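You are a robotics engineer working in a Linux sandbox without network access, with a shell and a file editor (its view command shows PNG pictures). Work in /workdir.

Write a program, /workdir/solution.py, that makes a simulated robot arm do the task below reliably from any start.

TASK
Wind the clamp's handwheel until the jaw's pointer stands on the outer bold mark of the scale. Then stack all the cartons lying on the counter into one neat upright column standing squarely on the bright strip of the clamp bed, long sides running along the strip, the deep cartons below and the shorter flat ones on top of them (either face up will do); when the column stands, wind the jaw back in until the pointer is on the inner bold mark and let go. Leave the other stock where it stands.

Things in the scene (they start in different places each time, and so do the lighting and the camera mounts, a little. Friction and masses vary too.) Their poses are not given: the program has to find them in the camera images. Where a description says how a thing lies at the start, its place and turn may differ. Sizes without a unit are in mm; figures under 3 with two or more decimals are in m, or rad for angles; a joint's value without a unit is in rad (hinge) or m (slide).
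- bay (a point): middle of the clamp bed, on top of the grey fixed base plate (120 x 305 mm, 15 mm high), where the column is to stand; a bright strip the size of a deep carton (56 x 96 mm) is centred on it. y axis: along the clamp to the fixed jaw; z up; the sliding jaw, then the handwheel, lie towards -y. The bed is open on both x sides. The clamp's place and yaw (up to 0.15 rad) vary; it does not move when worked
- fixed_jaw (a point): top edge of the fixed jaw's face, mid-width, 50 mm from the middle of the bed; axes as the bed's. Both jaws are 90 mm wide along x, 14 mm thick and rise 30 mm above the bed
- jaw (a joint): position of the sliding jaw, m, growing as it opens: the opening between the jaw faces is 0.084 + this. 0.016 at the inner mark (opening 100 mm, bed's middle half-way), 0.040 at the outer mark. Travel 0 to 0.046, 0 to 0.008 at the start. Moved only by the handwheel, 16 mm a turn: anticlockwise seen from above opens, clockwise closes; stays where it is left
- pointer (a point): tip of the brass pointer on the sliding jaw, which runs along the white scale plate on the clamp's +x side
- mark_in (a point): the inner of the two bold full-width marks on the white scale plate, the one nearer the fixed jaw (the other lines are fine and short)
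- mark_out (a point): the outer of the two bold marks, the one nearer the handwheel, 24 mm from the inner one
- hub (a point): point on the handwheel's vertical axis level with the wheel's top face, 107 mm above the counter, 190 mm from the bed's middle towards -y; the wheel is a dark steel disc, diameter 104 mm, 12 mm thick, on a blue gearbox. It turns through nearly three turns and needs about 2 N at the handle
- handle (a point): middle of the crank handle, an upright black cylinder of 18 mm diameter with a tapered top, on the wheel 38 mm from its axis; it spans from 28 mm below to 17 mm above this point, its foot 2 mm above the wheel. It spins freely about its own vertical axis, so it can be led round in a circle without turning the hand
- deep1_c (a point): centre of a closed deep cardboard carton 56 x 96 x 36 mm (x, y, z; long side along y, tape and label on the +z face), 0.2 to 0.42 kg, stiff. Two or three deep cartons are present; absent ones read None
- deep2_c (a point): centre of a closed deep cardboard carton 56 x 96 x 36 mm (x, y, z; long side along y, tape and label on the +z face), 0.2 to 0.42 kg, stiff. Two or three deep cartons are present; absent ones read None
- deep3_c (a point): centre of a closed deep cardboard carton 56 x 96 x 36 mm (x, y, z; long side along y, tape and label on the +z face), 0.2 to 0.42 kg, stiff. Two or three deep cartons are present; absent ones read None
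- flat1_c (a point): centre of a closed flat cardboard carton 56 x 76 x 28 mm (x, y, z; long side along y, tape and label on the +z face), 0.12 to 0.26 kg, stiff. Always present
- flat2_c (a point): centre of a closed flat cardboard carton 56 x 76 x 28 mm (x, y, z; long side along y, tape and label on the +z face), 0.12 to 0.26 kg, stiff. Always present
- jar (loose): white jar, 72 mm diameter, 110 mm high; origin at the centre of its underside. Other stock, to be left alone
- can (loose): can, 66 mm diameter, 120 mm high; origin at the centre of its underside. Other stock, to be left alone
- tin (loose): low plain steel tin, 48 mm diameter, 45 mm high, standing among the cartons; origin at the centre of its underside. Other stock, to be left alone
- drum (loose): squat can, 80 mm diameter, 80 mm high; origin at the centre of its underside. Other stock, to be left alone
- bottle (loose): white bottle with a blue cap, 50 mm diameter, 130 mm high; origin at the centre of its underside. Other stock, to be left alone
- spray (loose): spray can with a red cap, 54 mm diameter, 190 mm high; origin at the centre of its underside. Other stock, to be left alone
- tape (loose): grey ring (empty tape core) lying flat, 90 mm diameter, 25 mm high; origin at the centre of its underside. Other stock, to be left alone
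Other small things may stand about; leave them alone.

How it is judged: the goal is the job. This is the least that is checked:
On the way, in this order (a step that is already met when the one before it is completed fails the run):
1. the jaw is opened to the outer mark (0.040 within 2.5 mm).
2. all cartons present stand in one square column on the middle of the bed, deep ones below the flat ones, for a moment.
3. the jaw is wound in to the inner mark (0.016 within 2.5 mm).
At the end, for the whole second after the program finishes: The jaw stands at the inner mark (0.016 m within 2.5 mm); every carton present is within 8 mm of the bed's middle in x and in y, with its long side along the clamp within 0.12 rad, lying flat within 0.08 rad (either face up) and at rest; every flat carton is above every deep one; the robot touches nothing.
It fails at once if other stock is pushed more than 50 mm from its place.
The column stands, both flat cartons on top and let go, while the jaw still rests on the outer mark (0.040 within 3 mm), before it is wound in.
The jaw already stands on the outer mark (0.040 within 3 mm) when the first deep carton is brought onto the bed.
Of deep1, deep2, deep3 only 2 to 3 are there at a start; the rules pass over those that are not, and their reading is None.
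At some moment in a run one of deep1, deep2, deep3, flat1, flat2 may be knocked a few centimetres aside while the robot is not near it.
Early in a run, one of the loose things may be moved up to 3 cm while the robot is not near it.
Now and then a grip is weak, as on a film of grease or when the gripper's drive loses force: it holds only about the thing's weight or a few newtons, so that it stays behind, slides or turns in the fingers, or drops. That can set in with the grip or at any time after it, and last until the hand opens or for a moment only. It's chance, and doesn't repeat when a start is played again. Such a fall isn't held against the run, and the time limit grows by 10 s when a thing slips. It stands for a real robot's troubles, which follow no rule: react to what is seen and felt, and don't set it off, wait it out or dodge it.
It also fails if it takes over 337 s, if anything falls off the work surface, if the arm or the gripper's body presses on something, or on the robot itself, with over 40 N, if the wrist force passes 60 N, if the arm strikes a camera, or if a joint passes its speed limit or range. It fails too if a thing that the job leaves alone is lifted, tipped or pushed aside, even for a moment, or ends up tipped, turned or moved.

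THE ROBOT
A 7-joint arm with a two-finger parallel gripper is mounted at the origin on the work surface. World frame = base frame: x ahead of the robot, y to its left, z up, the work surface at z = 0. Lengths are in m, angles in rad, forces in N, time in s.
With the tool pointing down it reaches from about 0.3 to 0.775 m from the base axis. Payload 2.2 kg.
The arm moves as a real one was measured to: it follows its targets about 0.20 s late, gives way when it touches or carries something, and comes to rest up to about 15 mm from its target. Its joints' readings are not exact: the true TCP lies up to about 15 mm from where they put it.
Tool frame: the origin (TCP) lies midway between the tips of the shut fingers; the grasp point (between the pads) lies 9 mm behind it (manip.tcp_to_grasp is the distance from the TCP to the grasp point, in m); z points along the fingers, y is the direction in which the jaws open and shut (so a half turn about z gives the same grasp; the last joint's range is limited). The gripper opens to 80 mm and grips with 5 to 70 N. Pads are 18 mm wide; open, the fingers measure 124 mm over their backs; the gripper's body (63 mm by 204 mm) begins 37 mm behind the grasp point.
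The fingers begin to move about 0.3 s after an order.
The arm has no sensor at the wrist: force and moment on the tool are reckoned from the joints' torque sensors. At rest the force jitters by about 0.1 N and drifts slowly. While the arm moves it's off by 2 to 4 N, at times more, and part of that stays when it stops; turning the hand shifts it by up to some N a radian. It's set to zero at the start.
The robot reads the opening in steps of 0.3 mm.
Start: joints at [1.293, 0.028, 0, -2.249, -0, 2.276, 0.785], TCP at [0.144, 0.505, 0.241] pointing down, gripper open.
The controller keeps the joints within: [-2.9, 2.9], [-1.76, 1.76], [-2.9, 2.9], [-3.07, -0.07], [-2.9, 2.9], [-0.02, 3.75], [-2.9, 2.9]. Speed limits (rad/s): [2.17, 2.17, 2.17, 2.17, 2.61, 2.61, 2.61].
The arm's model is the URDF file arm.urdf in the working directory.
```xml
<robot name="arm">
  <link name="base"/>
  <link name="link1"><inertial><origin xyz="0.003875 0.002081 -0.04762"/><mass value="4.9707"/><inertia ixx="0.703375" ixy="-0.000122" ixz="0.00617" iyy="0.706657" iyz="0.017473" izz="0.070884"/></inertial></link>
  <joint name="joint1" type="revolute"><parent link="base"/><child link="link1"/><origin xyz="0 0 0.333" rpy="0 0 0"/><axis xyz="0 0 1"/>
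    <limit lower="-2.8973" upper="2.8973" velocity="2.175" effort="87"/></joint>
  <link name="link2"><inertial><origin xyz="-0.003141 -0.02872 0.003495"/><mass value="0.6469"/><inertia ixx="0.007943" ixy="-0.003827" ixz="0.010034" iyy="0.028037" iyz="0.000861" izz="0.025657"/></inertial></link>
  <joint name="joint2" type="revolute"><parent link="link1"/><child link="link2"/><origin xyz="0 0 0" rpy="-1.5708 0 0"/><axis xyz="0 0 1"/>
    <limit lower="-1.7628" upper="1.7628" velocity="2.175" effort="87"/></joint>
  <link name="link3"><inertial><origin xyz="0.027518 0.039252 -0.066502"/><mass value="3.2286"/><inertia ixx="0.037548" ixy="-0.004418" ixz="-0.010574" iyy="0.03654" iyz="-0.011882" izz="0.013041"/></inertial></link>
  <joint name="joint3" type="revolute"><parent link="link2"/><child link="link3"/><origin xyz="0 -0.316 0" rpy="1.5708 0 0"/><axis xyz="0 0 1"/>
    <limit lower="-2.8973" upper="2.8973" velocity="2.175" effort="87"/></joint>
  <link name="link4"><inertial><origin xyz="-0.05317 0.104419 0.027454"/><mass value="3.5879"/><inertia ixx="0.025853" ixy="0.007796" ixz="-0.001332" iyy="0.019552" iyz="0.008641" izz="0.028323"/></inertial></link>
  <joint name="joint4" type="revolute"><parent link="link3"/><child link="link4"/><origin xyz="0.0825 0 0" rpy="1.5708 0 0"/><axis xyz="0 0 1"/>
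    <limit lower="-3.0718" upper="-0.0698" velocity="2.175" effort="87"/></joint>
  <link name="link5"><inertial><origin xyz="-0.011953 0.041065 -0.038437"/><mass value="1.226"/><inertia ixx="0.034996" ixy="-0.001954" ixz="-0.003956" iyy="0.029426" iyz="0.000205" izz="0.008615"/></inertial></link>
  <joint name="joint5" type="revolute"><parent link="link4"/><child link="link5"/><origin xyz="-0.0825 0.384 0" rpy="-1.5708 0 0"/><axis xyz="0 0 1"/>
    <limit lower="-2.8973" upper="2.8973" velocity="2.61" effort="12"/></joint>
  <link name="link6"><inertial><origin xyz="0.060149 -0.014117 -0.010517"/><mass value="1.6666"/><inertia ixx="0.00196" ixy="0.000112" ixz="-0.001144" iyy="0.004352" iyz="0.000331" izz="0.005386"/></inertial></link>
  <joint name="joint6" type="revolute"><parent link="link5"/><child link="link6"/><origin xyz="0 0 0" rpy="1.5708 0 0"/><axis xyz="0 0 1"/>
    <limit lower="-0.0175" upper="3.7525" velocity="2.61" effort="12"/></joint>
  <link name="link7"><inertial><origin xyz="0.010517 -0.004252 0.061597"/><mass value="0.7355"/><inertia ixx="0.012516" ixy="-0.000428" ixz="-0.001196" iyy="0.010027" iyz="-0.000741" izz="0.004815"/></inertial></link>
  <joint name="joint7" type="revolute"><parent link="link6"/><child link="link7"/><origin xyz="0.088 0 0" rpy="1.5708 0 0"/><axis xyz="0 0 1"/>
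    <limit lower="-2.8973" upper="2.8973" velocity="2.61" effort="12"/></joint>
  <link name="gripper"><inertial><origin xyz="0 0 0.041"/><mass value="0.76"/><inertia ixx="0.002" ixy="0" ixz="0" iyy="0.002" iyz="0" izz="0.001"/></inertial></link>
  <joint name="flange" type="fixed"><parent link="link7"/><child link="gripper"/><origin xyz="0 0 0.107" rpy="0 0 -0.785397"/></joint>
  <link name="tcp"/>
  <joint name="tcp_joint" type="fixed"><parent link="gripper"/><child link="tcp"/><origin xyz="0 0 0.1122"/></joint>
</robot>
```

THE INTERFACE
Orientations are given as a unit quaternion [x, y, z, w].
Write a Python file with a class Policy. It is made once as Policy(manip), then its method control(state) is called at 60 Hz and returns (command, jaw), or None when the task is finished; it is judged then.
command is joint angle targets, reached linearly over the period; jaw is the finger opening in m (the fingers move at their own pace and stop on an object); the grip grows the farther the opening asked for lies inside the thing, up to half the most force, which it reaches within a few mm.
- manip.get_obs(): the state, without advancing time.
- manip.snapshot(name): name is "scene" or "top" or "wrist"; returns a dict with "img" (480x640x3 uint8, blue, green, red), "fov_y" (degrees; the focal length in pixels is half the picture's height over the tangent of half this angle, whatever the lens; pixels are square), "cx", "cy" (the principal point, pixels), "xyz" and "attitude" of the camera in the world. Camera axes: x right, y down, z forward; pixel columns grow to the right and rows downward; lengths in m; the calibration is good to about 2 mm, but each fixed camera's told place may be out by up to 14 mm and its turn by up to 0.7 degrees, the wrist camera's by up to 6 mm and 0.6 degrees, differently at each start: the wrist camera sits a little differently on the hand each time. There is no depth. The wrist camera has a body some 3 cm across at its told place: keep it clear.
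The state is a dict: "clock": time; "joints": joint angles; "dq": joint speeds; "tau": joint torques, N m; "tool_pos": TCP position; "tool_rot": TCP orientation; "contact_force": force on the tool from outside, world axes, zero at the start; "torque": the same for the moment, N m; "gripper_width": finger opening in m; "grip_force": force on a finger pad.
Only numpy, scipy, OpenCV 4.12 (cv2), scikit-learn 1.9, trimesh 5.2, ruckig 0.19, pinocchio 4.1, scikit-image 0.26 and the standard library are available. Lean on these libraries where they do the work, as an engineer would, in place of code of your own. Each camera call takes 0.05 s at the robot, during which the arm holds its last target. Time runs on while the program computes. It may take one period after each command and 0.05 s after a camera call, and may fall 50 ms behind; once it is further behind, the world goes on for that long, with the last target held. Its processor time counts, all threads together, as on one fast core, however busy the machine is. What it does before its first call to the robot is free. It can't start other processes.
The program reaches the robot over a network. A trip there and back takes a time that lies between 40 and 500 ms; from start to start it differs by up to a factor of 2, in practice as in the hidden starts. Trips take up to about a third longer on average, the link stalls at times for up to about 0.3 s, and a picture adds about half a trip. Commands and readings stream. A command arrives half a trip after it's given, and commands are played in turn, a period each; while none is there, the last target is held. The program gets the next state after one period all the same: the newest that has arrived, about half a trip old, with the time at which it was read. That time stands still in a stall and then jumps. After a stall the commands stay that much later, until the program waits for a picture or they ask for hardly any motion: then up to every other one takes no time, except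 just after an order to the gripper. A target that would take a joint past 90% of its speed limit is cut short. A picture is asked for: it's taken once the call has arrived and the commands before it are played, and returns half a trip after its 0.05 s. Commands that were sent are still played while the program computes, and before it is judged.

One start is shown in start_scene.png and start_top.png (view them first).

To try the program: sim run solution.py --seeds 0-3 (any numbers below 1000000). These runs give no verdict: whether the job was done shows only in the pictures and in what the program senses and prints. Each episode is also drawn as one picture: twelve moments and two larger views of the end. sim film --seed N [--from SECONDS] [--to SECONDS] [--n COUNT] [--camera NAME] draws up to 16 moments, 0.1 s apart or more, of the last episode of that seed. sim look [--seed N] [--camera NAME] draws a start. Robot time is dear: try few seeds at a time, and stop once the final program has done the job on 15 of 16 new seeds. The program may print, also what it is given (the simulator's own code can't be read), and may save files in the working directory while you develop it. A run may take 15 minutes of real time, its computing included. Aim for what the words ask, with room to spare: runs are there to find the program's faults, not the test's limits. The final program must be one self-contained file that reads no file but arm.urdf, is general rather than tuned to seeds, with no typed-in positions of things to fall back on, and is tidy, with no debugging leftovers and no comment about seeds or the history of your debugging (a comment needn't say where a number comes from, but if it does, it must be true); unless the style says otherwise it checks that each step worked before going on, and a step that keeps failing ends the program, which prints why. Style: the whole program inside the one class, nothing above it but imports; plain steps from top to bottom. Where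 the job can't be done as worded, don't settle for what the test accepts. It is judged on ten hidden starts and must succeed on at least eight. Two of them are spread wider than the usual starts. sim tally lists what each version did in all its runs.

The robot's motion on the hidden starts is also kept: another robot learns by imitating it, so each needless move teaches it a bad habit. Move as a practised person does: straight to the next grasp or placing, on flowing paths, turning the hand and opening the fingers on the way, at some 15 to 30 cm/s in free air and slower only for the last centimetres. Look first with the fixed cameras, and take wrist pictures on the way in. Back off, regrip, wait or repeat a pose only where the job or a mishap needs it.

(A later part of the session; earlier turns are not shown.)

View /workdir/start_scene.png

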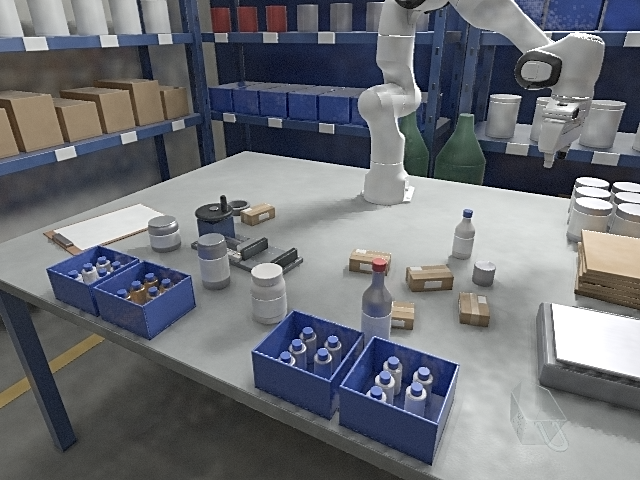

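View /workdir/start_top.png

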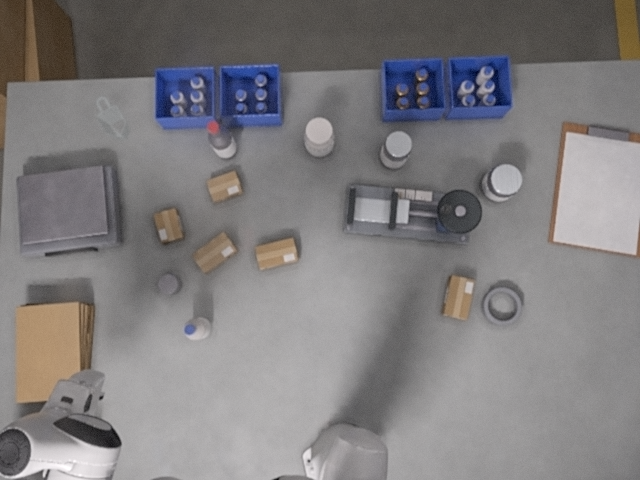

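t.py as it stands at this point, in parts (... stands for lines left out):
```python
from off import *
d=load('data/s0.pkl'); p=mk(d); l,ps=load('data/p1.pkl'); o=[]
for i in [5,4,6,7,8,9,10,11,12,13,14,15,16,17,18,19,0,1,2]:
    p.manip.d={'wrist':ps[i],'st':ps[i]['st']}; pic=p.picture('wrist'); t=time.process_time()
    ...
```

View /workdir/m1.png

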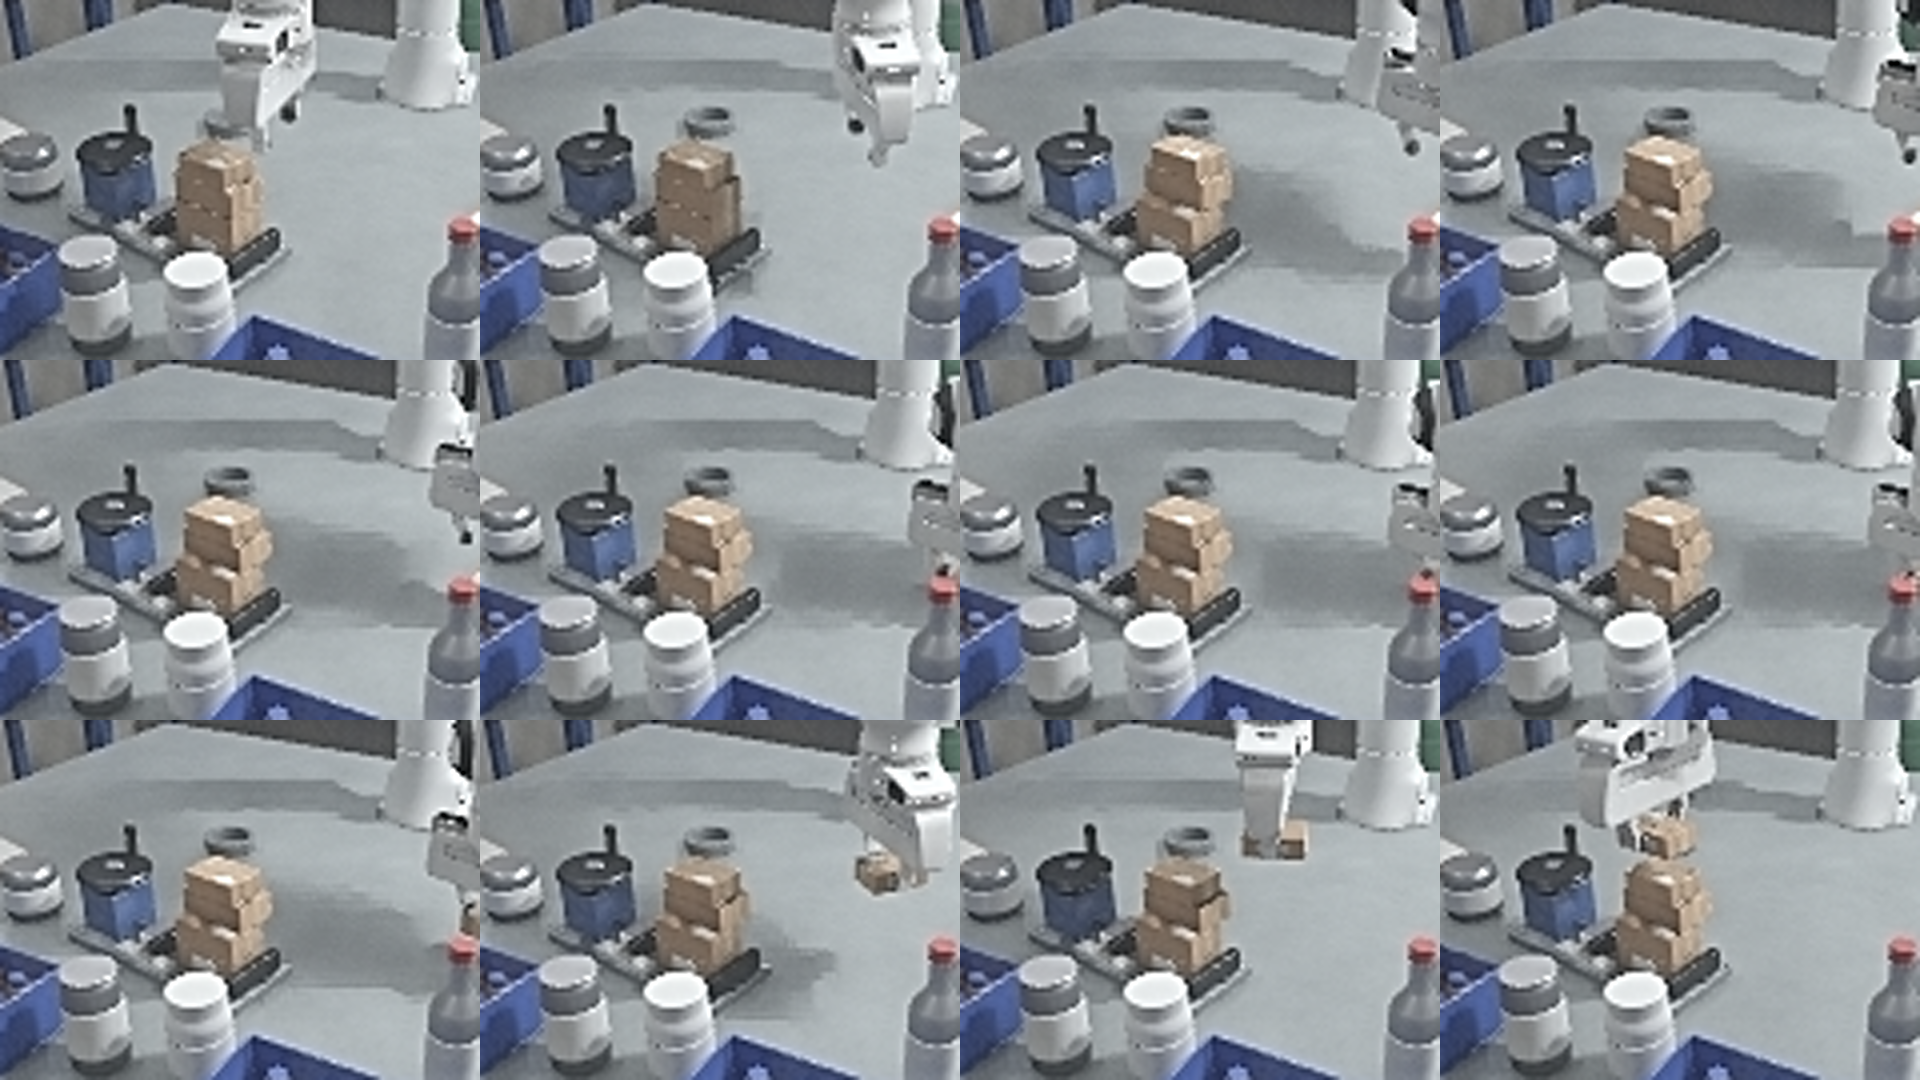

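```bash
cd /workdir; cat >> off.py <<'E'
def at(seed,i,cache={}):
    if seed not in cache: cache[seed]=load(f'data/r{seed}.pkl')[1]
    d=cache[seed][i]; p=P(M({d['name']:d,'st':d['st']})); p.sup=[]; p.state=d['st']; p.__dict__.update(pickle.loads(d['mem']))
    p.manip.d.setdefault('top',cache[seed][0]); p.top=p.picture('top')
    for c in p.loose+p.column: c.top=None
    return p,p.picture(d['name']),d
E
cat > h.py <<'E'
from off import *
V=[]
for i in (2,25):
    p,pic,d=at(0,i); p.see_clamp(pic,.03); V.append((p,pic,p.camera(pic).actInv(p.clamp_frame()),d['img']))
p=mk(load('data/s0.pkl')); l,ps=load('data/p1.pkl')
for i in [5,4,6,7,16,17]:
    p.manip.d={'wrist':ps[i],'st':ps[i]['st']}; pic=p.picture('wrist'); p.see_clamp(pic,.03); V.append((p,pic,p.camera(pic).actInv(p.clamp_frame()),ps[i]['img']))
o=[]
for k,(p,pic,view,img) in enumerate(V):
    light=cv2.GaussianBlur(pic.light,(0,0),1.2); G=np.dstack([cv2.Sobel(light,-1,1,0),cv2.Sobel(light,-1,0,1)]); B=[]
    for a in (3.2 if k==1 else 1.45)+np.arange(-.25,.25,.015):
      for r in (.005,.0055,.006,.0065):
        for z in (.151,.152,.153,.154,.155,.156):
            top=np.array([.038*np.cos(a),-.19+.038*np.sin(a),z]); rim=p.circle(top,r,32); u,n=p.edge_pixels(pic,view,np.c_[rim,np.cross([0,0,1],rim-top)/r,rim*0]); s=p.sample(G,u[None])[0]; ac=(s*n).sum(1)**2; t=(s*s).sum(1)
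            B.append((np.mean((2*ac-t)/(t+.2)),a,r,z,u))
    b=max(B,key=lambda b:b[0]); print(np.array(b[:4])); c=np.maximum(b[4].mean(0).astype(int)-[60,80],0); a=cv2.resize(cv2.convertScaleAbs(img[c[1]:c[1]+120,c[0]:c[0]+120],alpha=2.5),(480,480),interpolation=2)
    for v in b[4]: cv2.circle(a,tuple(((v-c+.5)*4).astype(int)),1,(0,0,255))
    o.append(a)
cv2.imwrite('m.png',np.vstack([np.hstack(o[:4]),np.hstack(o[4:])]))
E
python h.py
```

View /workdir/m.png

```text
[0.6935 1.38   0.005  0.153 ]
[0.8356 3.22   0.0055 0.154 ]
[0.5876 1.395  0.005  0.152 ]
[0.7833 1.425  0.0055 0.151 ]
[0.7521 1.41   0.0055 0.151 ]
[0.8007 1.395  0.0055 0.151 ]
[0.7775 1.38   0.0065 0.156 ]
[0.6893 1.35   0.005  0.156 ]
```

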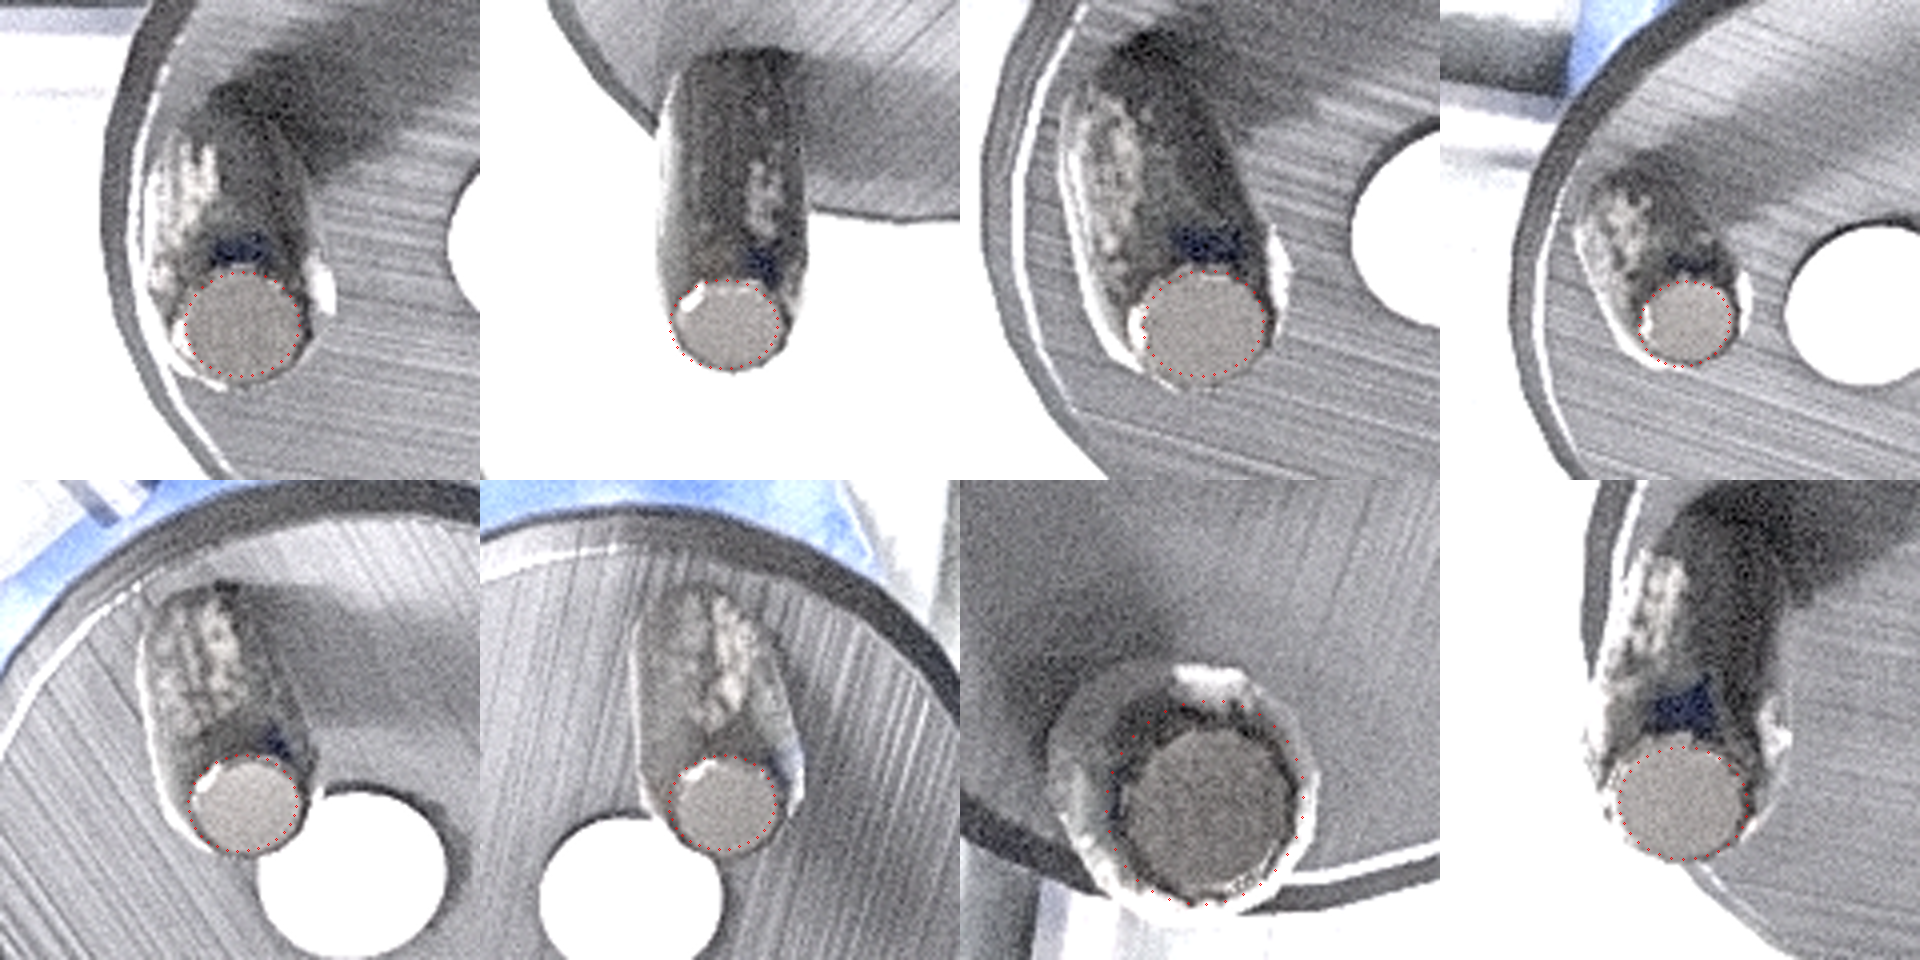

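```bash
cd /workdir; cat >> ed.py <<'E'
def cut(a,b,new,f='solution.py'):
    s=open(f).read(); assert s.count(a)==1,a; i=s.index(a); j=s.index(b,i+1); open(f,'w').write(s[:i]+new+s[j:])
E
python - <<'E'
from ed import *
cut("    def run(self):","    def look_around",'''    def run(self):
        self.look_around()
        for _ in range(2):
            yield from self.wind_to(self.OUTER_MARK, hand_yaw=0.8 if self.column else 0.0)
            yield from self.stack_cartons()
            yield from self.wind_to(self.INNER_MARK, hand_yaw=0.8)
            yield from self.rise(0.06)
            if (yield from self.column_still_stands()):
                print(f"Done: {len(self.column)} cartons stacked, jaw at {1000 * self.jaw:.1f} mm.")
                return
        raise self.Stop("the column doesn't stay square")

''')
cut("    def stack_cartons","    def topple",'''    def stack_cartons(self):
        """Stack the deep cartons, then the flat ones, taking up again any that go astray."""
        for _ in range(24):
            if not self.loose:
                return
            carton = self.next_carton()
            plan = yield from self.pick(carton)
            if plan:
                yield from self.place(carton, plan)
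        raise self.Stop("picking and placing the cartons keeps failing")

    def next_carton(self):
        """First what is lost or out of place on the clamp, then deep before flat, near before far.

        A carton waits for the others if the stock around it was hidden in the last survey.
        """
        def urgency(carton):
            spot = carton.frame.translation
            checked = all(s.seen for s in self.stock if np.linalg.norm(s.xy - spot[:2]) < 0.18)
            return (carton.lost, self.on_clamp(carton) * spot[2], carton.size, checked,
                    -np.linalg.norm(spot - self.pose[:3]))

        return max(self.loose, key=urgency)

    def pick(self, carton):
        """Grip a carton. Returns the plan for it, or None if it isn't in the hand."""
        # Look at it on the way in.
        if not carton.lost:
            plan = self.plan_grasp(carton)
            yield from self.travel(self.raised(plan.pick, 0.085), opening=0.08)
            carton.lost = not self.see_carton(self.picture("wrist"), carton)
        if carton.lost:
            yield from self.search_for(carton)
            return None
        plan = self.plan_grasp(carton)
        if plan.room < 0.001:
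            raise self.Stop("there is no room for the hand to take a carton")

        # Come down around it; where room is tight, line up before going in.
        entry = self.raised(plan.pick, 0.045)
        entry[2] = self.safe_heights(entry[None], self.obstacles(), 0.012)[0]
        if np.linalg.norm((entry - self.pose) * self.SIDEWAYS) > 0.02:
            yield from self.travel(entry, margin=0.015)
        elif plan.room < 0.012:
            yield from self.move([(entry, self.SLOW)])
        if plan.room < 0.012:
            yield from self.settle(0.002)
        speed = 0.06 if plan.room < 0.008 else self.SLOW
        path = [(entry, 2 * speed), (self.raised(plan.pick, 0.012), speed), (plan.pick, 0.06)]
        if not (yield from self.move(path, self.bump_guard(10))):
            print("The hand met something on its way down to a carton.")
            yield from self.rise(0.04)
            return None
        if not self.lies_flat(carton):
            yield from self.topple(carton)
            return None
        if not (yield from self.grip(carton.size[1], carton)):
            print("The fingers missed a carton.")
            yield from self.release(0.08, carton)
            return None
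        return plan

    def place(self, carton, plan):
        """Set the gripped carton on the column or, if it can't go there yet, on the counter."""
        held = self.hand_frame(self.state["joints"]).actInv(carton.frame)
        carton.held = self.facing(self.shift(0, -held.translation[1], 0) * held, self.turn(0))
        self.load = 3.0 if carton.size == self.DEEP else 1.9
        stacked = plan.place is not None and (yield from self.lower_onto_column(carton, plan))
        if not stacked and not self.dropped():
            yield from self.lower_onto_counter(carton)

        # Let go, and see that it stands where it should.
        self.load = 0.0
        carton.frame = self.hand_frame(self.state["joints"]) * carton.held
        if self.dropped():
            print("A carton slipped out of the fingers.")
            stacked, carton.lost = False, True
        yield from self.release(0.08, carton)
        if stacked and not self.count_in(self.picture("wrist"), carton):
            print("A carton doesn't seem to stand squarely on the column.")
            carton.lost = True

    def lower_onto_column(self, carton, plan):
        """Carry the gripped carton over and lower it. Returns whether it got there."""
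        # The lowest carton goes in clear of the fixed jaw and closes up to it at the last.
        shy, height = (0.007, 0.05) if not self.column else (0.0, 0.03)

        def hand_at(rise, back):
            seat = self.facing(self.seat(carton, rise, back), self.frame_of(plan.place))
            seat = seat * self.on_edge(carton, plan.roll)
            return self.pose_of(seat * carton.held.inverse(), plan.place[5])

        # On the way in, see how it sits in the fingers and whether the column is still square.
        view = hand_at(height, shy)
        overhang = max(0.0, carton.held.translation[0]) * bool(self.column)
        view[:2] -= 0.7 * overhang * np.array([np.cos(view[5]), np.sin(view[5])])
        if not (yield from self.travel(view, carton=carton)):
            return False
        picture = self.picture("wrist")
        if not self.see_held(picture, carton):
            print("A carton isn't seen where it should be in the fingers.")
            return False
        if not self.column:
            self.see_clamp(picture, 0.004, [carton])
        elif not self.column_stands(picture, self.column, carton):
            self.count_out()
            return False
        room = self.clearance(hand_at(0, 0)[None], self.obstacles(carton), self.hand_boxes())[0]
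        if room < 0.003 or not self.reachable(hand_at(0, 0)):
            print("The way a carton sits in the fingers leaves no room at the column.")
            return False

        # Lower it, lined up before it touches.
        if room < 0.012:
            yield from self.move([(np.r_[hand_at(0, shy)[:2], self.pose[2:]], self.SLOW)])
            yield from self.settle(0.002)
        bumped = self.bump_guard(9)
        path = [(hand_at(0.016, shy), self.SLOW), (hand_at(0.005, shy / 10), self.GENTLE)]
        if (yield from self.move(path, lambda: self.dropped() or bumped())):
            yield from self.settle(0.001)
            self.load = 0.0
            yield from self.move([(hand_at(-0.002, shy / 10), self.GENTLE)], trim=False)
        return True

    def column_still_stands(self):
        """A last check from above; if that leaves a doubt, the wrist camera settles it."""
        if self.column_stands(self.picture("top"), self.column):
            return True
        yield from self.travel(self.column_view(), opening=0.08)
        if self.column_stands(self.picture("wrist"), self.column):
            return True
        self.count_out()
        return False

    def count_in(self, picture, carton):
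        """Add a carton to the column if that is what the picture shows."""
        seated = SimpleNamespace(frame=self.seat(carton), size=carton.size)
        self.loose.remove(carton)
        if self.is_due(carton) and self.column_stands(picture, self.column + [seated]):
            carton.frame, carton.lost = seated.frame, False
            self.column.append(carton)
            return True
        self.loose.append(carton)
        return False

    def count_out(self):
        print("The column is no longer square; its top carton has to come off.")
        carton = self.column.pop()
        carton.lost = True
        self.loose.append(carton)

    def is_due(self, carton):
        return all(other.size <= carton.size for other in self.loose)

    # ------------------------------------------------------------------ mishaps

    def lower_onto_counter(self, carton):
        """Carry the gripped carton to the nearest free spot and lower it."""
        hand = self.hand_frame(self.q)
        spot = self.free_spot(carton)
        yaw = self.mid_yaw(spot) + np.clip(self.pose[5] - self.mid_yaw(spot), -2.0, 2.0)

        def hand_at(rise):
            frame = self.frame_of([*spot, carton.size[2] / 2 + rise, 0, 0, yaw])
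            return self.pose_of(frame * carton.held.inverse(), yaw)

        if not self.reachable(hand_at(0)):
            carton.held = self.shift(0, 0, -0.01) if hand else None
        if (yield from self.travel(hand_at(0.05), carton=carton, margin=0.035)):
            bumped = self.bump_guard(9)
            yield from self.move([(hand_at(0.02), self.SLOW), (hand_at(0), 0.05)],
                                 lambda: self.dropped() or bumped())

    def search_for(self, carton):
        """Find a carton that has gone astray: from above where it was, or with the top camera."""
        if self.on_clamp(carton):
            yield from self.travel(self.column_view(), opening=0.08)
            picture = self.picture("wrist")
            if self.count_in(picture, carton):
                return
        else:
            spot = carton.frame.translation[:2]
            yaw = self.mid_yaw(spot) + np.clip(self.pose[5] - self.mid_yaw(spot), -2.6, 2.6)
            yield from self.travel(np.r_[spot, 0.16, 0, 0, yaw], opening=0.08)
            picture = self.picture("wrist")
        carton.lost = not self.see_carton(picture, carton)

        for side in np.copysign(1.0, self.pose[1]) * np.array([1, -1]):
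            if carton.lost:
                bearing = np.arctan2(self.pose[1], self.pose[0])
                arc = [(np.array([0.45 * np.cos(a), 0.45 * np.sin(a), 0.27, 0, 0, a]), self.FAST)
                       for a in np.linspace(bearing, 1.3 * side, 4)[1:]]
                up = self.raised(self.pose, max(0.0, 0.25 - self.pose[2]))
                yield from self.move([(up, self.FAST)] + arc)
                self.survey(self.picture("top"))
        if carton.lost:
            raise self.Stop("a carton that went astray can't be found")

''')
rep('''        hand = self.hand_frame(self.q)
        spot = self.free_spot''','''        spot = self.free_spot''',
'''        if not self.reachable(hand_at(0)):
            carton.held = self.shift(0, 0, -0.01) if hand else None
''','''        if not self.reachable(hand_at(0)):
            carton.held = self.shift(0, 0, -0.005)  # keep the hand upright and go by touch
''',
"def topple(self, carton, plan):","def topple(self, carton):",
"        yield from self.recover(carton)\n","        carton.lost = True\n",
"    CORNERS = np","    SIDEWAYS = np.array([1, 1, 0, 0.1, 0.1, 0.1])  # weighs a change of pose, height aside\n    CORNERS = np",
"        top = self.picture(\"top\")\n        self.find_clamp","        self.first_top = top = self.picture(\"top\")\n        self.find_clamp")
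cut("    def grip(","    def crank",'''    def grip(self, width, carton=None):
        """Shut the fingers. Returns whether they hold something of the given width."""
        self.opening = 0.0
        firm = 0
        for tick in range(2 * self.RATE):
            yield self.command(self.pose, trim=tick < 16)
            if carton and tick == 16:
                self.survey(self.picture("top"), carton)
            firm = firm + 1 if self.state["grip_force"] > 0.5 else 0
            if firm > 3:
                break
        return -0.005 < self.state["gripper_width"] - width < 0.008

    def release(self, opening, carton=None):
        """Open the fingers; while they get going, survey the counter from above."""
        self.opening = opening
        yield self.command(self.pose, trim=False)
        if any(c is not carton for c in self.loose):
            self.survey(self.picture("top"), carton)
        for _ in range(3 * self.RATE):
            yield self.command(self.pose, trim=False)
            if self.state["gripper_width"] > opening - 0.01:
                return
        raise self.Stop("the fingers don't open")

    def dropped(self):
        return self.state["gripper_width"] < 0.05

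''')
rep("abs(turn) / 3.6","abs(turn) / 3.0")
cut("    def plan_grasp","    def hand_boxes",'''    def plan_grasp(self, carton):
        """Choose the plainest grasp that leaves room both at the carton and at the column.

        Where stock stands close, the hand takes the carton off-centre or leaning, or sets it
        down on one edge. If no grasp suits both places, the plan's place is None, and the
        carton is first moved to a free spot.
        """
        frame, size = self.upright(carton)
        seat, boxes, points = self.seat(carton), self.hand_boxes(), self.obstacles(carton)
        here, there = (points[np.linalg.norm(points[:, :2] - f.translation[:2], axis=1) < 0.24]
                       for f in (frame, seat))
        own_top = np.c_[np.linspace(-0.5, 0.5, 13) * size[0], np.zeros(13), [size[2] / 2] * 13]
        depth = min(0.025, size[2] - 0.009) if self.lies_flat(carton) else 0.014

        def best_of(ways, grasp, near, limit):
            """The cheapest way to bring the hand to a grasp, as (cost, pose, room, roll)."""
            best = limit, None, 0.0, 0.0
            for cost, base, roll in sorted(ways, key=lambda way: way[0]):
                if cost >= best[0]:
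                    break
                pose = self.pose_of(base * grasp, self.mid_yaw(base.translation))
                room = self.clearance(pose[None], near, boxes)[0]
                cost += 500 * max(0, 0.014 - room) + 3000 * max(0, 0.007 - room)
                if cost < best[0] and self.reachable(pose):
                    best = cost, pose, room, roll
            return best

        picks, places = [], []
        for half_turn in (self.turn(0), self.turn(np.pi)):
            yaw = self.pose_of(frame * half_turn, self.mid_yaw(frame.translation))[5]
            turning = 0.6 * (abs(yaw - self.pose[5]) + abs(yaw - np.pi / 2))
            picks += [(turning + 250 * abs(aside), frame * half_turn * self.shift(0, aside, 0), 0)
                      for aside in (0, -0.006, 0.006)]
            places += [(2.5 * (half_turn.rotation[0, 0] < 0) + 14 * abs(roll),
                        seat * half_turn * self.on_edge(carton, roll), roll)
                       for roll in (0, -0.12, 0.12, -0.24, 0.24, -0.36, 0.36)]
        shifts = [s for s in np.arange(-0.032, 0.033, 0.008) if abs(s) < size[0] / 2 - 0.005]
        grasps = sorted((100 * abs(s) + 3500 * s ** 2 + 7 * abs(lean) + 150 * up, s, lean, up)
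                        for s, lean, up in product(shifts, np.arange(-4, 5) * 0.18, (0, 0.006)))

        plan, least = SimpleNamespace(room=0.0), 200.0
        for cost, shift, lean, up in grasps:
            local = np.array([shift, 0, size[2] / 2 - depth + up, 0, lean, 0])
            if cost >= least or self.clearance(local[None], own_top, boxes[:3])[0] < 0.004:
                continue
            to_pick, pick, room, _ = best_of(picks, self.frame_of(local), here, least - cost)
            to_place, place, roll = 12.0, None, 0.0
            if pick is not None and self.lies_flat(carton) and self.is_due(carton):
                to_place, place, _, roll = best_of(places, self.frame_of(local), there, to_place)
            if pick is not None and cost + to_pick + to_place < least:
                least = cost + to_pick + to_place
                plan = SimpleNamespace(pick=pick, room=room, place=place, roll=roll)
        if least == 200.0:
            raise self.Stop("a carton is out of the hand's reach")
        return plan

    def free_spot(self, carton):
        """A place on the counter, near the hand, with room all round to take a carton again."""
        spots = np.array([(r * np.cos(a), r * np.sin(a)) for r, a in product(
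            np.arange(0.36, 0.65, 0.02), np.arange(-0.8, 0.81, 0.04))])
        points = self.obstacles(carton)
        needed = np.where(points[:, 2] > 0.04, 0.135, 0.095)
        lack = np.maximum(needed - cdist(spots, points[:, :2]), 0).max(1)
        return spots[(30 * lack + np.linalg.norm(spots - self.pose[:2], axis=1)).argmin()]

    def reachable(self, pose):
        """Whether the arm can take this pose within its joint ranges, clear of the counter."""
        boxes = self.hand_boxes()
        corners = (boxes[:, None, :3] + 2 * self.CORNERS * boxes[:, None, 3:]).reshape(-1, 3)
        if self.moved(self.frame_of(pose), corners)[:, 2].min() < 0.003:
            return False
        q = np.array([np.arctan2(pose[1], pose[0]), 0.4, 0, -2.0, 0, 2.4,
                      self.mid_yaw(pose) - pose[5]])
        q = self.solve(pose, q, 10)
        return (np.linalg.norm(self.hand_frame(q).translation - pose[:3]) < 0.001
                and np.all(q > self.model.lowerPositionLimit + 0.12)
                and np.all(q < self.model.upperPositionLimit - 0.12))

''')
rep("plan, least = SimpleNamespace(room=0.0), 200.0","plan, least = None, np.inf","        if least == 200.0:","        if plan is None:",
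"from scipy.optimize import least_squares\n","from scipy.optimize import least_squares, minimize\nfrom scipy.spatial.distance import cdist\n",
"from scipy.ndimage import convolve1d","from scipy.ndimage import binary_fill_holes, convolve1d",
"opening=None, load=None, stop=None, margin=0.028):","opening=None, carton=None, margin=0.028):",
'''to a pose, or as near above it as is safe."""''','''to a pose, or as near above it as is safe.

        Returns False if the carton in the hand drops on the way.
        """''',
'''        points = self.obstacles(load and load[0])
        if load:
            corners = self.moved(load[1], self.CORNERS * load[0].size)''','''        points = self.obstacles(carton)
        if carton:
            corners = self.moved(carton.held, self.CORNERS * carton.size)''',
"(goal - self.pose) * [1, 1, 0, 0.1, 0.1, 0.1])","(goal - self.pose) * self.SIDEWAYS)",
"        return (yield from self.move([(pose, self.FAST) for pose in poses], stop, opening=opening))","        path = [(pose, self.FAST) for pose in poses]\n        return (yield from self.move(path, carton and self.dropped, opening=opening))",
"/ 2 + 0.0003)","/ 2 + arch)","        for _ in range(len(poses) ** 2):","        arch = 0.005 / len(poses)\n        for _ in range(len(poses) ** 2):",
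"def mid_yaw(frame):","def mid_yaw(spot):","np.arctan2(frame.translation[1], frame.translation[0])","np.arctan2(spot[1], spot[0])",
"""                                                  lost=False))""","""                                                  lost=False, held=None, top=top))""",
"xy=xy, score=score.max()))","xy=xy, score=score.max(), seen=True))",
"""            if score.max() > 0.8 * thing.score:
""","""            thing.seen = score.max() > 0.78 * thing.score
            if thing.seen:
""",
"""                if support > 0.8 and not carton.lost:
                    carton.frame = frame""","""                if support > 0.75 and not carton.lost:
                    carton.frame, carton.top = frame, top""",
"""                    if support > (0.7 if carton.lost else 0.85):
                        carton.frame, carton.lost = frame, False""","""                    if support > (0.7 if carton.lost else 0.8):
                        carton.frame, carton.top, carton.lost = frame, top, False""",
"(carton.lost or not self.over_bed(carton))","(carton.lost or not self.on_clamp(carton))",
"        before = self.clamp_frame().translation.copy()\n","",
"        self.shift_things(self.clamp_frame().translation - before, before, np.inf)\n","",
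"bleed = 1.0 * np.linalg.norm(eye) / picture.focal  # colour bleeds half a pixel a side\n        outline = self.box_outline(eye, np.add(size, bleed), 0.002)",
"# Its colour bleeds out by about half a pixel, and its edges are a little rounded.\n        growth = 1.2 * np.linalg.norm(eye) / picture.focal - 0.0008\n        outline = self.box_outline(eye, np.add(size, growth), 0.002)",
"        search = (search, search, 0) if","""        for jaw, jaw_size in self.clamp_boxes()[:2]:
            outline = outline[~self.in_line(camera.translation, self.moved(frame, outline[:, :3]),
                                            self.clamp_frame() * jaw, np.add(jaw_size, 0.004), 1)]
        search = (search, search, 0) if""",
"        parts.append(np.c_[jaw[:, :3]","""        if abs(eye[1] - frame.translation[1]) < 0.5 * eye[2]:
            jaw = jaw[jaw[:, 2] > 0.014]  # seen from steeply above, its sides mirror the plate
        parts.append(np.c_[jaw[:, :3]""")
cut("            self.calibration = x[:22]","        return place(x[:22])",'''            self.recalibrate(x[:22], np.linalg.inv(np.linalg.inv(total)[:22, :22]))
''')
rep("    def fit_box(",'''    def recalibrate(self, calibration, information):
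        """Adopt a new calibration, and carry over to it all that was known under the old one."""
        top = self.first_top
        old_view, old_clamp = self.camera(top).inverse(), self.clamp_frame()
        self.calibration, self.information = calibration, information

        def carried(point):
            return self.on_plane(top, self.project(top, old_view, point), point[2])

        for thing in self.stock:
            thing.xy = carried(np.r_[thing.xy, thing.kind[3]])[:2]
        for carton in self.loose:
            carton.frame = pin.SE3(carton.frame.rotation, carried(carton.frame.translation))
        for carton in self.column:
            carton.frame = self.clamp_frame() * old_clamp.actInv(carton.frame)
        change = self.pose_of(self.hand_frame(self.q), self.pose[5]) - self.trim - self.pose
        self.pose = self.pose + change
        self.recent = deque((pose + change for pose in self.recent), self.recent.maxlen)

    def fit_box(''')
cut("    def see_handle","    # ------------------------------------------------------------------ fitting",'''    def see_handle(self, picture):
        """Find the angle at which the handle's flat tip best follows the picture's edges."""
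        view = self.camera(picture).actInv(self.clamp_frame())
        light = cv2.GaussianBlur(picture.light, (0, 0), 1.2)
        gradient = np.dstack([cv2.Sobel(light, -1, 1, 0), cv2.Sobel(light, -1, 0, 1)])
        out = self.circle(np.zeros(3), 1, 32)
        angles, radii = np.array(list(product(np.arange(0, 2 * np.pi, 0.015),
                                              self.CRANK + np.arange(-2, 3) * 0.0006))).T
        tips = np.c_[radii * np.cos(angles), self.HUB_Y + radii * np.sin(angles), 0 * radii + 0.153]
        rims = self.project(picture, view, tips[:, None] + 0.0053 * out)
        normals = rims - rims.mean(1, keepdims=True)
        normals /= np.linalg.norm(normals, axis=2, keepdims=True)
        slope = self.sample(gradient, rims)
        across, total = (slope * normals).sum(2) ** 2, (slope ** 2).sum(2)
        match = np.mean((2 * across - total) / (total + 0.2), axis=1)
        # The screw ties the handle to the jaw: at whole turns it points along the clamp's x axis.
        agreement = np.exp(10 * (np.cos(angles - 2 * np.pi * self.jaw / self.LEAD) - 1))
        self.handle_angle = angles[(match + 0.25 * agreement).argmax()]

    def see_carton(self, picture, carton):
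        """Measure a loose carton, which may have moved or fallen. Returns whether it's found."""
        others = [c for c in self.loose + self.column if c is not carton and not c.lost]
        before = carton.frame.translation.copy()
        on_counter = abs(before[2] - carton.size[2] / 2) < 0.004
        if not carton.lost and not self.on_column(carton):
            frame, support = self.fit_box(picture, carton.frame, carton.size,
                                          self.LYING if on_counter else self.FREE, others, 0.024,
                                          learn_above=0.9 if on_counter else None)
            if support > 0.8:
                # A small difference is the top camera's error, which is learnt from it.
                if carton.top and np.linalg.norm(frame.translation - before) < 0.014:
                    self.fit_box(carton.top, frame, carton.size, 2 * self.FIXED, [], 0.014, 0.75)
                carton.frame, carton.top = frame, None
                return True
        carton.top = None
        if self.on_column(carton) and self.see_on_column(picture, carton):
            return True
        fits = [self.fit_blob(picture, blob, carton.size, others, True)
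                for blob in self.cardboard_blobs(picture, others)]
        frame, support = max(fits, key=lambda fit: fit[1], default=(None, 0))
        if support > 0.75:
            carton.frame = frame
        return support > 0.75

    def see_on_column(self, picture, carton):
        """Measure a carton that lies askew on the column, perhaps along with some below it."""
        boxes = [(c.frame, c.size) for c in self.column] + [(self.seat(carton), carton.size)]
        others = [c for c in self.loose if c is not carton]
        cardboard, counted = self.column_pixels(picture, boxes, others)

        def pushed(x, frame):
            return frame * self.frame_of([x[0], x[1], 0, 0, 0, 20 * x[2]])

        def misfit(x, level):
            moved = boxes[:level] + [(pushed(x, frame), size) for frame, size in boxes[level:]]
            return np.count_nonzero((self.silhouette(picture, moved) ^ cardboard) & counted)

        options = dict(initial_simplex=0.012 * np.eye(4, 3) - 0.003, xatol=0.0005, fatol=100)
        best = min((minimize(misfit, np.zeros(3), (level,), "Nelder-Mead", options=options)
                    for level in range(len(boxes))), key=lambda result: result.fun)
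        if best.fun > 0.12 * np.count_nonzero(self.silhouette(picture, boxes[-1:])):
            return False
        carton.frame = pushed(best.x, boxes[-1][0])
        return True

    def see_held(self, picture, carton):
        """Measure how the carton sits in the fingers. Returns whether it was found there."""
        hand = self.hand_in(picture, self.calibration)
        others = [c for c in self.loose + self.column if c is not carton]
        expected, most = carton.held, 0.55
        for lean, slide in product((0, 0.15, -0.15, 0.35, -0.35, 0.6, -0.6), (0, 0.008)):
            swing = self.frame_of([0, 0, 0.009, 0, lean, 0]) * self.shift(0, 0, -0.009 - slide)
            frame, support = self.fit_box(picture, hand * swing * expected, carton.size, self.HELD,
                                          others, (0.006, 0.001, 0.004))
            if support > most:
                carton.frame, carton.held, most = frame, hand.actInv(frame), support + 0.05
            if support > 0.8:
                break
        return carton.held is not expected

    def column_stands(self, picture, column, in_hand=None):
        """Whether the cardboard in a picture has the column's silhouette, within a few mm."""
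        slack = np.array([0.008, 0.008, 0.004]) * (1 if picture.name == "wrist" else 1.5)
        boxes = [(c.frame, c.size) for c in column]
        others = [c for c in self.loose if c is not in_hand]
        cardboard, counted = self.column_pixels(picture, boxes, others)
        if in_hand:
            counted &= ~self.silhouette(picture, [(in_hand.frame, np.add(in_hand.size, 0.003))])
        wrong = cardboard & ~self.silhouette(picture, [(f, size + slack) for f, size in boxes])
        if picture.name == "wrist":
            # Cardboard must show all over it, except along the tape, which may glare.
            inner = self.silhouette(picture, [(f, size - slack) for f, size in boxes])
            tape = self.silhouette(picture, [(f, (s[0], 0.028, s[2])) for f, s in boxes])
            wrong |= inner & ~tape & ~cardboard
        distance = self.camera(picture).actInv(boxes[-1][0]).translation[2]
        area = np.count_nonzero(wrong & counted) * (distance / picture.focal) ** 2
        return area < (25e-6 if picture.name == "wrist" else 150e-6)

    def column_pixels(self, picture, boxes, others):
        """Masks of the cardboard, labels included, and of what counts around the column."""
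        cardboard = picture.card > 0.5
        cardboard[-1] |= self.silhouette(picture, boxes)[-1]
        clamp = self.clamp_frame()
        hidden = [(clamp * frame, np.add(size, 0.008)) for frame, size in self.clamp_boxes()[:2]]
        hidden = self.silhouette(picture, hidden) & ~cardboard
        foreign = [(c.frame, np.add(c.size, 0.02)) for c in others if not c.lost]
        foreign.append((clamp * self.shift(0.04, self.POINTER_Y - self.jaw, 0.03), [0.03] * 3))
        if picture.name == "wrist":
            hand = self.hand_in(picture, self.calibration)
            foreign += [(hand * self.shift(*box[:3]), 2 * box[3:] + 0.005)
                        for box in self.hand_boxes(picture.width)[3:]]
        around = self.silhouette(picture, [(f, np.add(s, (0.06, 0.06, 0))) for f, s in boxes])
        return binary_fill_holes(cardboard), around & ~hidden & ~self.silhouette(picture, foreign)

''')
cut("        mask = (picture.card > 0.5).astype","        blobs = []",'''        explained = self.silhouette(picture, [(c.frame, np.add(c.size, 0.008)) for c in known])
        mask = ((picture.card > 0.5) & ~explained).astype(np.uint8)
''')
rep("    def find_edges",'''    def silhouette(self, picture, boxes):
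        """The mask of what some boxes, each a (frame, size), cover in a picture."""
        mask, camera = np.zeros(picture.card.shape, np.uint8), self.camera(picture)
        for frame, size in boxes:
            view, corners = camera.actInv(frame), self.CORNERS * size
            if self.moved(view, corners)[:, 2].min() > 0.01:
                pixels = np.round(self.project(picture, view, corners)).astype(np.int32)
                cv2.fillConvexPoly(mask, cv2.convexHull(pixels), 1)
        return mask.view(bool)

    def find_edges''')
cut("    def seat(","    @staticmethod\n    def lies_flat",'''    def seat(self, carton, rise=0.0, back=0.0):
        """A carton's frame on top of the column, raised and drawn back from the fixed jaw."""
        height = self.column_top() + carton.size[2] / 2 + rise
        return self.clamp_frame() * self.shift(0, -back, height) * self.turn(np.pi / 2)

    def column_top(self):
        return self.BED + sum(carton.size[2] for carton in self.column)

    def column_view(self):
        """The pose from which the wrist camera sees all of a carton on top of the column."""
        x, y, yaw = self.calibration[self.CLAMP]
        yaw += np.copysign(np.pi / 2, self.pose[5] + 0.8)
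        return np.array([x, y, self.column_top() + 0.11, 0, 0, yaw])

    def on_edge(self, carton, roll):
        """The move that rolls a lying carton up about one of its long lower edges."""
        edge = self.shift(0, -np.sign(roll) * carton.size[1] / 2, -carton.size[2] / 2)
        return edge * self.frame_of([0, 0, 0, roll, 0, 0]) * edge.inverse()

    def on_clamp(self, carton):
        x, y, _ = self.clamp_frame().actInv(carton.frame.translation)
        return abs(x) < 0.07 and -0.15 < y < 0.085

    def on_column(self, carton):
        return (bool(self.column) and self.on_clamp(carton)
                and carton.frame.translation[2] > self.column_top())

''')
cut("    def see_held(s","ZZZ" if 0 else "    def place(s,",'''    def see_held(s,pic,c):
        h=c.held; r=super().see_held(pic,c); s.say('held#%d'%(len(s.pics)-1),[f[1] for f in s.pics[-1]['fits']],r and s.mm(h.actInv(c.held))); return r
    def column_stands(s,pic,col,h=None):
        r=super().column_stands(pic,col,h); e=''
        if h is None and pic.name=='wrist': f,u=s.fit_box(pic,col[-1].frame,col[-1].size,s.LYING,col[:-1],.004); e=(s.sup,s.mm(col[-1].frame.actInv(f)))
        if e or not r: s.say('COLUMN#%d'%(len(s.pics)-1),len(col),r,e)
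        return r
''',f='wrap.py')
rep("pl.room),pl.opening,'%.1f'%pl.place[5])","pl.room),pl.roll,pl.place is not None and '%.1f'%pl.place[5])",
"d['mem']=pickle.dumps({k:getattr(s,k,None) for k in 'calibration information loose column stock bins jaw handle_angle mount fingers_seen pose q trim'.split()})",
"d['mem']=pickle.dumps({**{k:getattr(s,k,None) for k in 'calibration information stock bins jaw handle_angle mount fingers_seen pose q trim'.split()},**{k:[SimpleNamespace(**{**vars(c),'top':None}) for c in getattr(s,k)] for k in ('loose','column')}})",f='wrap.py')
rep("pl.opening,'place %.2f'%pl.place[5]","pl.roll,pl.place is not None and 'place %.2f'%pl.place[5]","if pl.room<.015 or","if pl.roll or pl.room<.015 or","p.top=p.picture","p.first_top=p.picture",f='off.py')
E
export OMP_NUM_THREADS=1; python off.py | cut -c1-130
cat > t.py <<'E'
from off import *
from types import SimpleNamespace as N
for i in (8,9,13,17,21,24):
    p,pic,d=at(0,i); c=max(p.loose,key=lambda c:c.frame.translation[2]); t=time.time(); print(i,p.count_in(pic,c),time.time()-t)
for i,n in ((11,3),(15,0),(19,4),(23,1)):
    p,pic,d=at(0,i); c=[c for c in p.loose if c.number==n][0]; c.held=p.shift(0,0,.006); print(i,p.see_held(pic,c),p.sup,p.pose_of(c.held,0),p.column_stands(pic,p.column,c))
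for i in (2,25):
    p,pic,d=at(0,i); p.see_clamp(pic,.03); p.read_pointer(pic); p.see_handle(pic); print(p.sup,p.jaw,p.handle_angle)
E
python t.py
```

```text
0 t0.89 [1.0, 0.98, 0.78, 0.71, 0.81, 1.0, 0.78, 0.97, 0.78, 0.69, 0.99, 1.0] [ 0.6533 -0.0244 -0.1524] [-2.8108 -3.257   1.084   
1 t0.81 [0.94, 0.96, 0.71, 0.66, 0.97, 0.99, 0.76, 0.96, 0.79, 0.71, 0.99, 1.0] [0.4213 0.0841 0.1362] [ 3.0575 -2.3662  0.6639  0
     0.096 [ 0.356  0.272  0.017  0.    -0.36   1.868] sh 0.000 room 0.0222 0 place 1.71 t0.05
     0.076 [ 0.54   0.15   0.009 -0.     0.     1.52 ] sh 0.000 room 0.0100 0.0 False t0.43
2 t0.90 [0.99, 0.99, 0.8, 0.69, 0.99, 0.63, 0.92, 0.9, 0.68, 0.9, 0.75, 0.99] [ 0.6327 -0.1184 -0.1276] [-1.4073 -3.8361 -1.5208  
     0.096 [ 0.359  0.31   0.017 -0.     0.     2.151] sh 0.000 room 0.0270 -0.24 place 1.44 t0.94
     0.096 [ 0.488  0.347  0.017 -0.    -0.     0.898] sh 0.008 room 0.0146 -0.24 place 1.44 t0.84
     0.096 [ 0.669  0.224  0.017  0.    -0.36   2.041] sh 0.017 room 0.0073 -0.24 place 1.53 t0.80
3 t0.89 [0.98, 0.99, 0.78, 0.92, 0.72, 0.55, 0.95, 0.63, 0.84, 1.0] [ 0.566  -0.1333  0.0276] [-0.958  -0.1068  2.6686  0.3866 -1.
4 t0.86 [0.97, 0.61, 0.92, 0.57, 0.9, 0.84, 0.71, 0.96, 0.77, 1.0] [ 0.4533  0.074  -0.1298] [-0.9253  2.3749 -3.6859 -1.0266  0.3
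5 t0.90 [1.0, 0.7, 1.0, 0.93, 0.72, 0.96, 0.74, 0.97, 0.77, 0.64, 0.99, 1.0] [ 0.4528  0.1095 -0.074 ] [-2.1469  4.5375 -1.3293 -1
     0.076 [0.384 0.244 0.015 0.    0.36  0.708] sh 0.024 room 0.0122 0.0 False t0.60
     0.076 [ 0.549 -0.255  0.009  0.     0.54   2.942] sh 0.016 room 0.0147 0.0 False t0.59
6 t0.93 [0.99, 0.53, 0.88, 0.88, 0.65, 0.98, 0.77, 0.68, 0.99, 0.93, 0.76, 1.0] [ 0.5459 -0.0595 -0.0253] [-2.4484 -1.111   4.5666
     0.076 [0.347 0.437 0.009 0.    0.18  0.44 ] sh 0.008 room 0.0151 0.0 False t0.45
     0.096 [ 0.414  0.215  0.017  0.    -0.     2.754] sh 0.008 room 0.0148 0 place 1.55 t0.05
     0.096 [ 0.581  0.279  0.017  0.    -0.     1.355] sh 0.006 room 0.0110 0 place 1.55 t0.06
7 t0.91 [0.95, 0.91, 0.73, 0.62, 0.92, 0.72, 0.61, 0.57, 0.8, 0.96, 0.79, 1.0] [ 0.52   -0.0372 -0.0827] [ 0.8521 -0.2546  1.5608 
     0.096 [ 0.64   0.232  0.017  0.    -0.18   0.826] sh 0.000 room 0.0163 0 place 1.49 t0.05
8 t0.79 [1.0, 0.96, 0.78, 0.99, 0.77, 0.67, 0.99, 0.68, 0.97, 0.99, 0.79, 1.0] [ 0.6189 -0.0496  0.0823] [ 1.3648 -1.5228  1.5867 
     0.096 [ 0.391 -0.425  0.017 -0.    -0.     2.416] sh 0.000 room 0.0622 -0.12 place 1.65 t0.21
     0.096 [0.458 0.131 0.017 0.    0.    2.288] sh 0.000 room 0.0181 -0.12 place 1.65 t0.18
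     0.076 [0.548 0.325 0.009 0.    0.18  0.245] sh 0.016 room 0.0121 0.0 False t0.43
     0.096 [0.699 0.149 0.017 0.    0.36  0.897] sh 0.016 room -0.0053 0 place 1.65 t0.65
9 t0.78 [1.0, 0.64, 0.97, 0.68, 0.96, 0.85, 0.61, 0.96, 0.76, 0.99, 0.79, 1.0] [0.5352 0.0313 0.0765] [-2.8939 -0.4807  2.1042  0.
     0.076 [ 0.479  0.233  0.009 -0.    -0.     1.809] sh 0.000 room 0.0100 0.0 False t0.46
     0.096 [ 0.703  0.177  0.017  0.    -0.54  -0.047] sh 0.000 room 0.0127 0 place 1.65 t0.29
10 t0.92 [1.0, 0.99, 0.79, 0.97, 0.78, 0.67, 0.94, 0.96, 0.79, 0.66, 0.97, 1.0] [ 0.6198 -0.0303 -0.1094] [ 2.758  -2.5043 -3.2562
     0.096 [ 0.368 -0.288  0.017  0.     0.     0.742] sh 0.006 room 0.0146 0 place 1.46 t0.03
     0.096 [ 0.412  0.342  0.011 -0.     0.54   1.469] sh 0.024 room 0.0106 0.0 False t0.77
     0.076 [ 0.676  0.196  0.009  0.    -0.54   0.034] sh 0.016 room 0.0127 0.0 False t0.50
11 t0.69 [0.96, 0.68, 1.0, 0.96, 0.78, 0.7, 1.0, 0.94, 0.76, 0.88, 0.62, 1.0] [ 0.4368  0.0585 -0.1335] [-2.2318 -3.6697 -2.5766  
     0.076 [ 0.464  0.313  0.015  0.    -0.54   3.03 ] sh 0.016 room 0.0019 0.0 False t0.45
     0.096 [ 0.461 -0.294  0.017  0.     0.    -0.1  ] sh 0.008 room 0.0143 0 place 1.44 t0.04
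12 t0.82 [0.92, 1.0, 0.77, 0.88, 0.65, 0.92, 0.73, 0.65, 0.99, 0.68, 0.99, 1.0] [ 0.5238  0.0841 -0.1054] [-0.1962  0.9344  4.5737
     0.096 [ 0.321  0.421  0.017  0.    -0.36  -0.105] sh 0.024 room 0.0114 0 place 1.47 t0.37
     0.096 [ 0.544 -0.291  0.017  0.     0.36   2.849] sh 0.008 room 0.0160 0 place 1.47 t0.12
     0.076 [ 0.656  0.289  0.009  0.    -0.18   0.167] sh 0.008 room 0.0166 0.0 False t0.41
13 t0.69 [1.0, 0.95, 0.75, 0.51, 0.79, 0.91, 0.74, 0.68, 0.96, 0.92, 0.74, 1.0] [ 0.6851  0.1078 -0.0768] [-3.298  -0.8837  2.7958
     0.096 [0.391 0.279 0.017 0.    0.    1.552] sh 0.008 room 0.0174 0 place 1.49 t0.02
14 t0.89 [1.0, 0.99, 0.73, 0.99, 0.8, 0.99, 0.78, 0.68, 0.99, 0.67, 0.94, 1.0] [0.6265 0.0338 0.1185] [-2.0077 -2.6606  0.7175  1.
     0.096 [ 0.354  0.254  0.011  0.    -0.36   0.715] sh 0.032 room 0.0064 0 place 1.69 t0.67
     0.096 [ 0.424  0.469  0.017 -0.    -0.     1.81 ] sh 0.000 room 0.0454 -0.12 place 1.69 t0.17
     0.096 [ 0.492 -0.292  0.017 -0.     0.     2.851] sh 0.000 room 0.0442 -0.12 place 1.69 t0.18
     0.076 [ 0.584  0.402  0.009 -0.    -0.     1.9  ] sh 0.000 room 0.0133 0.0 False t0.55
[-0.8861 -0.9871  0.6635  0.5131 -0.8293 -1.4128] [1.9719 2.2341 2.5367 0.7251 1.4935 3.4845]
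8 True 0.01305532455444336
9 True 0.01423025131225586
13 True 0.012668609619140625
17 True 0.01723027229309082
21 True 0.01385354995727539
24 False 0.013099908828735352
11 True [1.0] [ 0.0002 -0.0004  0.0074  0.0038 -0.0038  0.0002] True
15 True [0.97] [-0.0015 -0.0006  0.0083 -0.0004  0.004  -0.0011] True
19 True [1.0] [-0.0018 -0.0007 -0.0017  0.0002 -0.002   0.0098] True
23 True [0.85] [ 0.0023 -0.0007  0.0057  0.0003  0.0031  0.0057] False
[0.9] 0.003694988335754414 1.38
[0.98] 0.040099013729940694 3.2399999999999998
```

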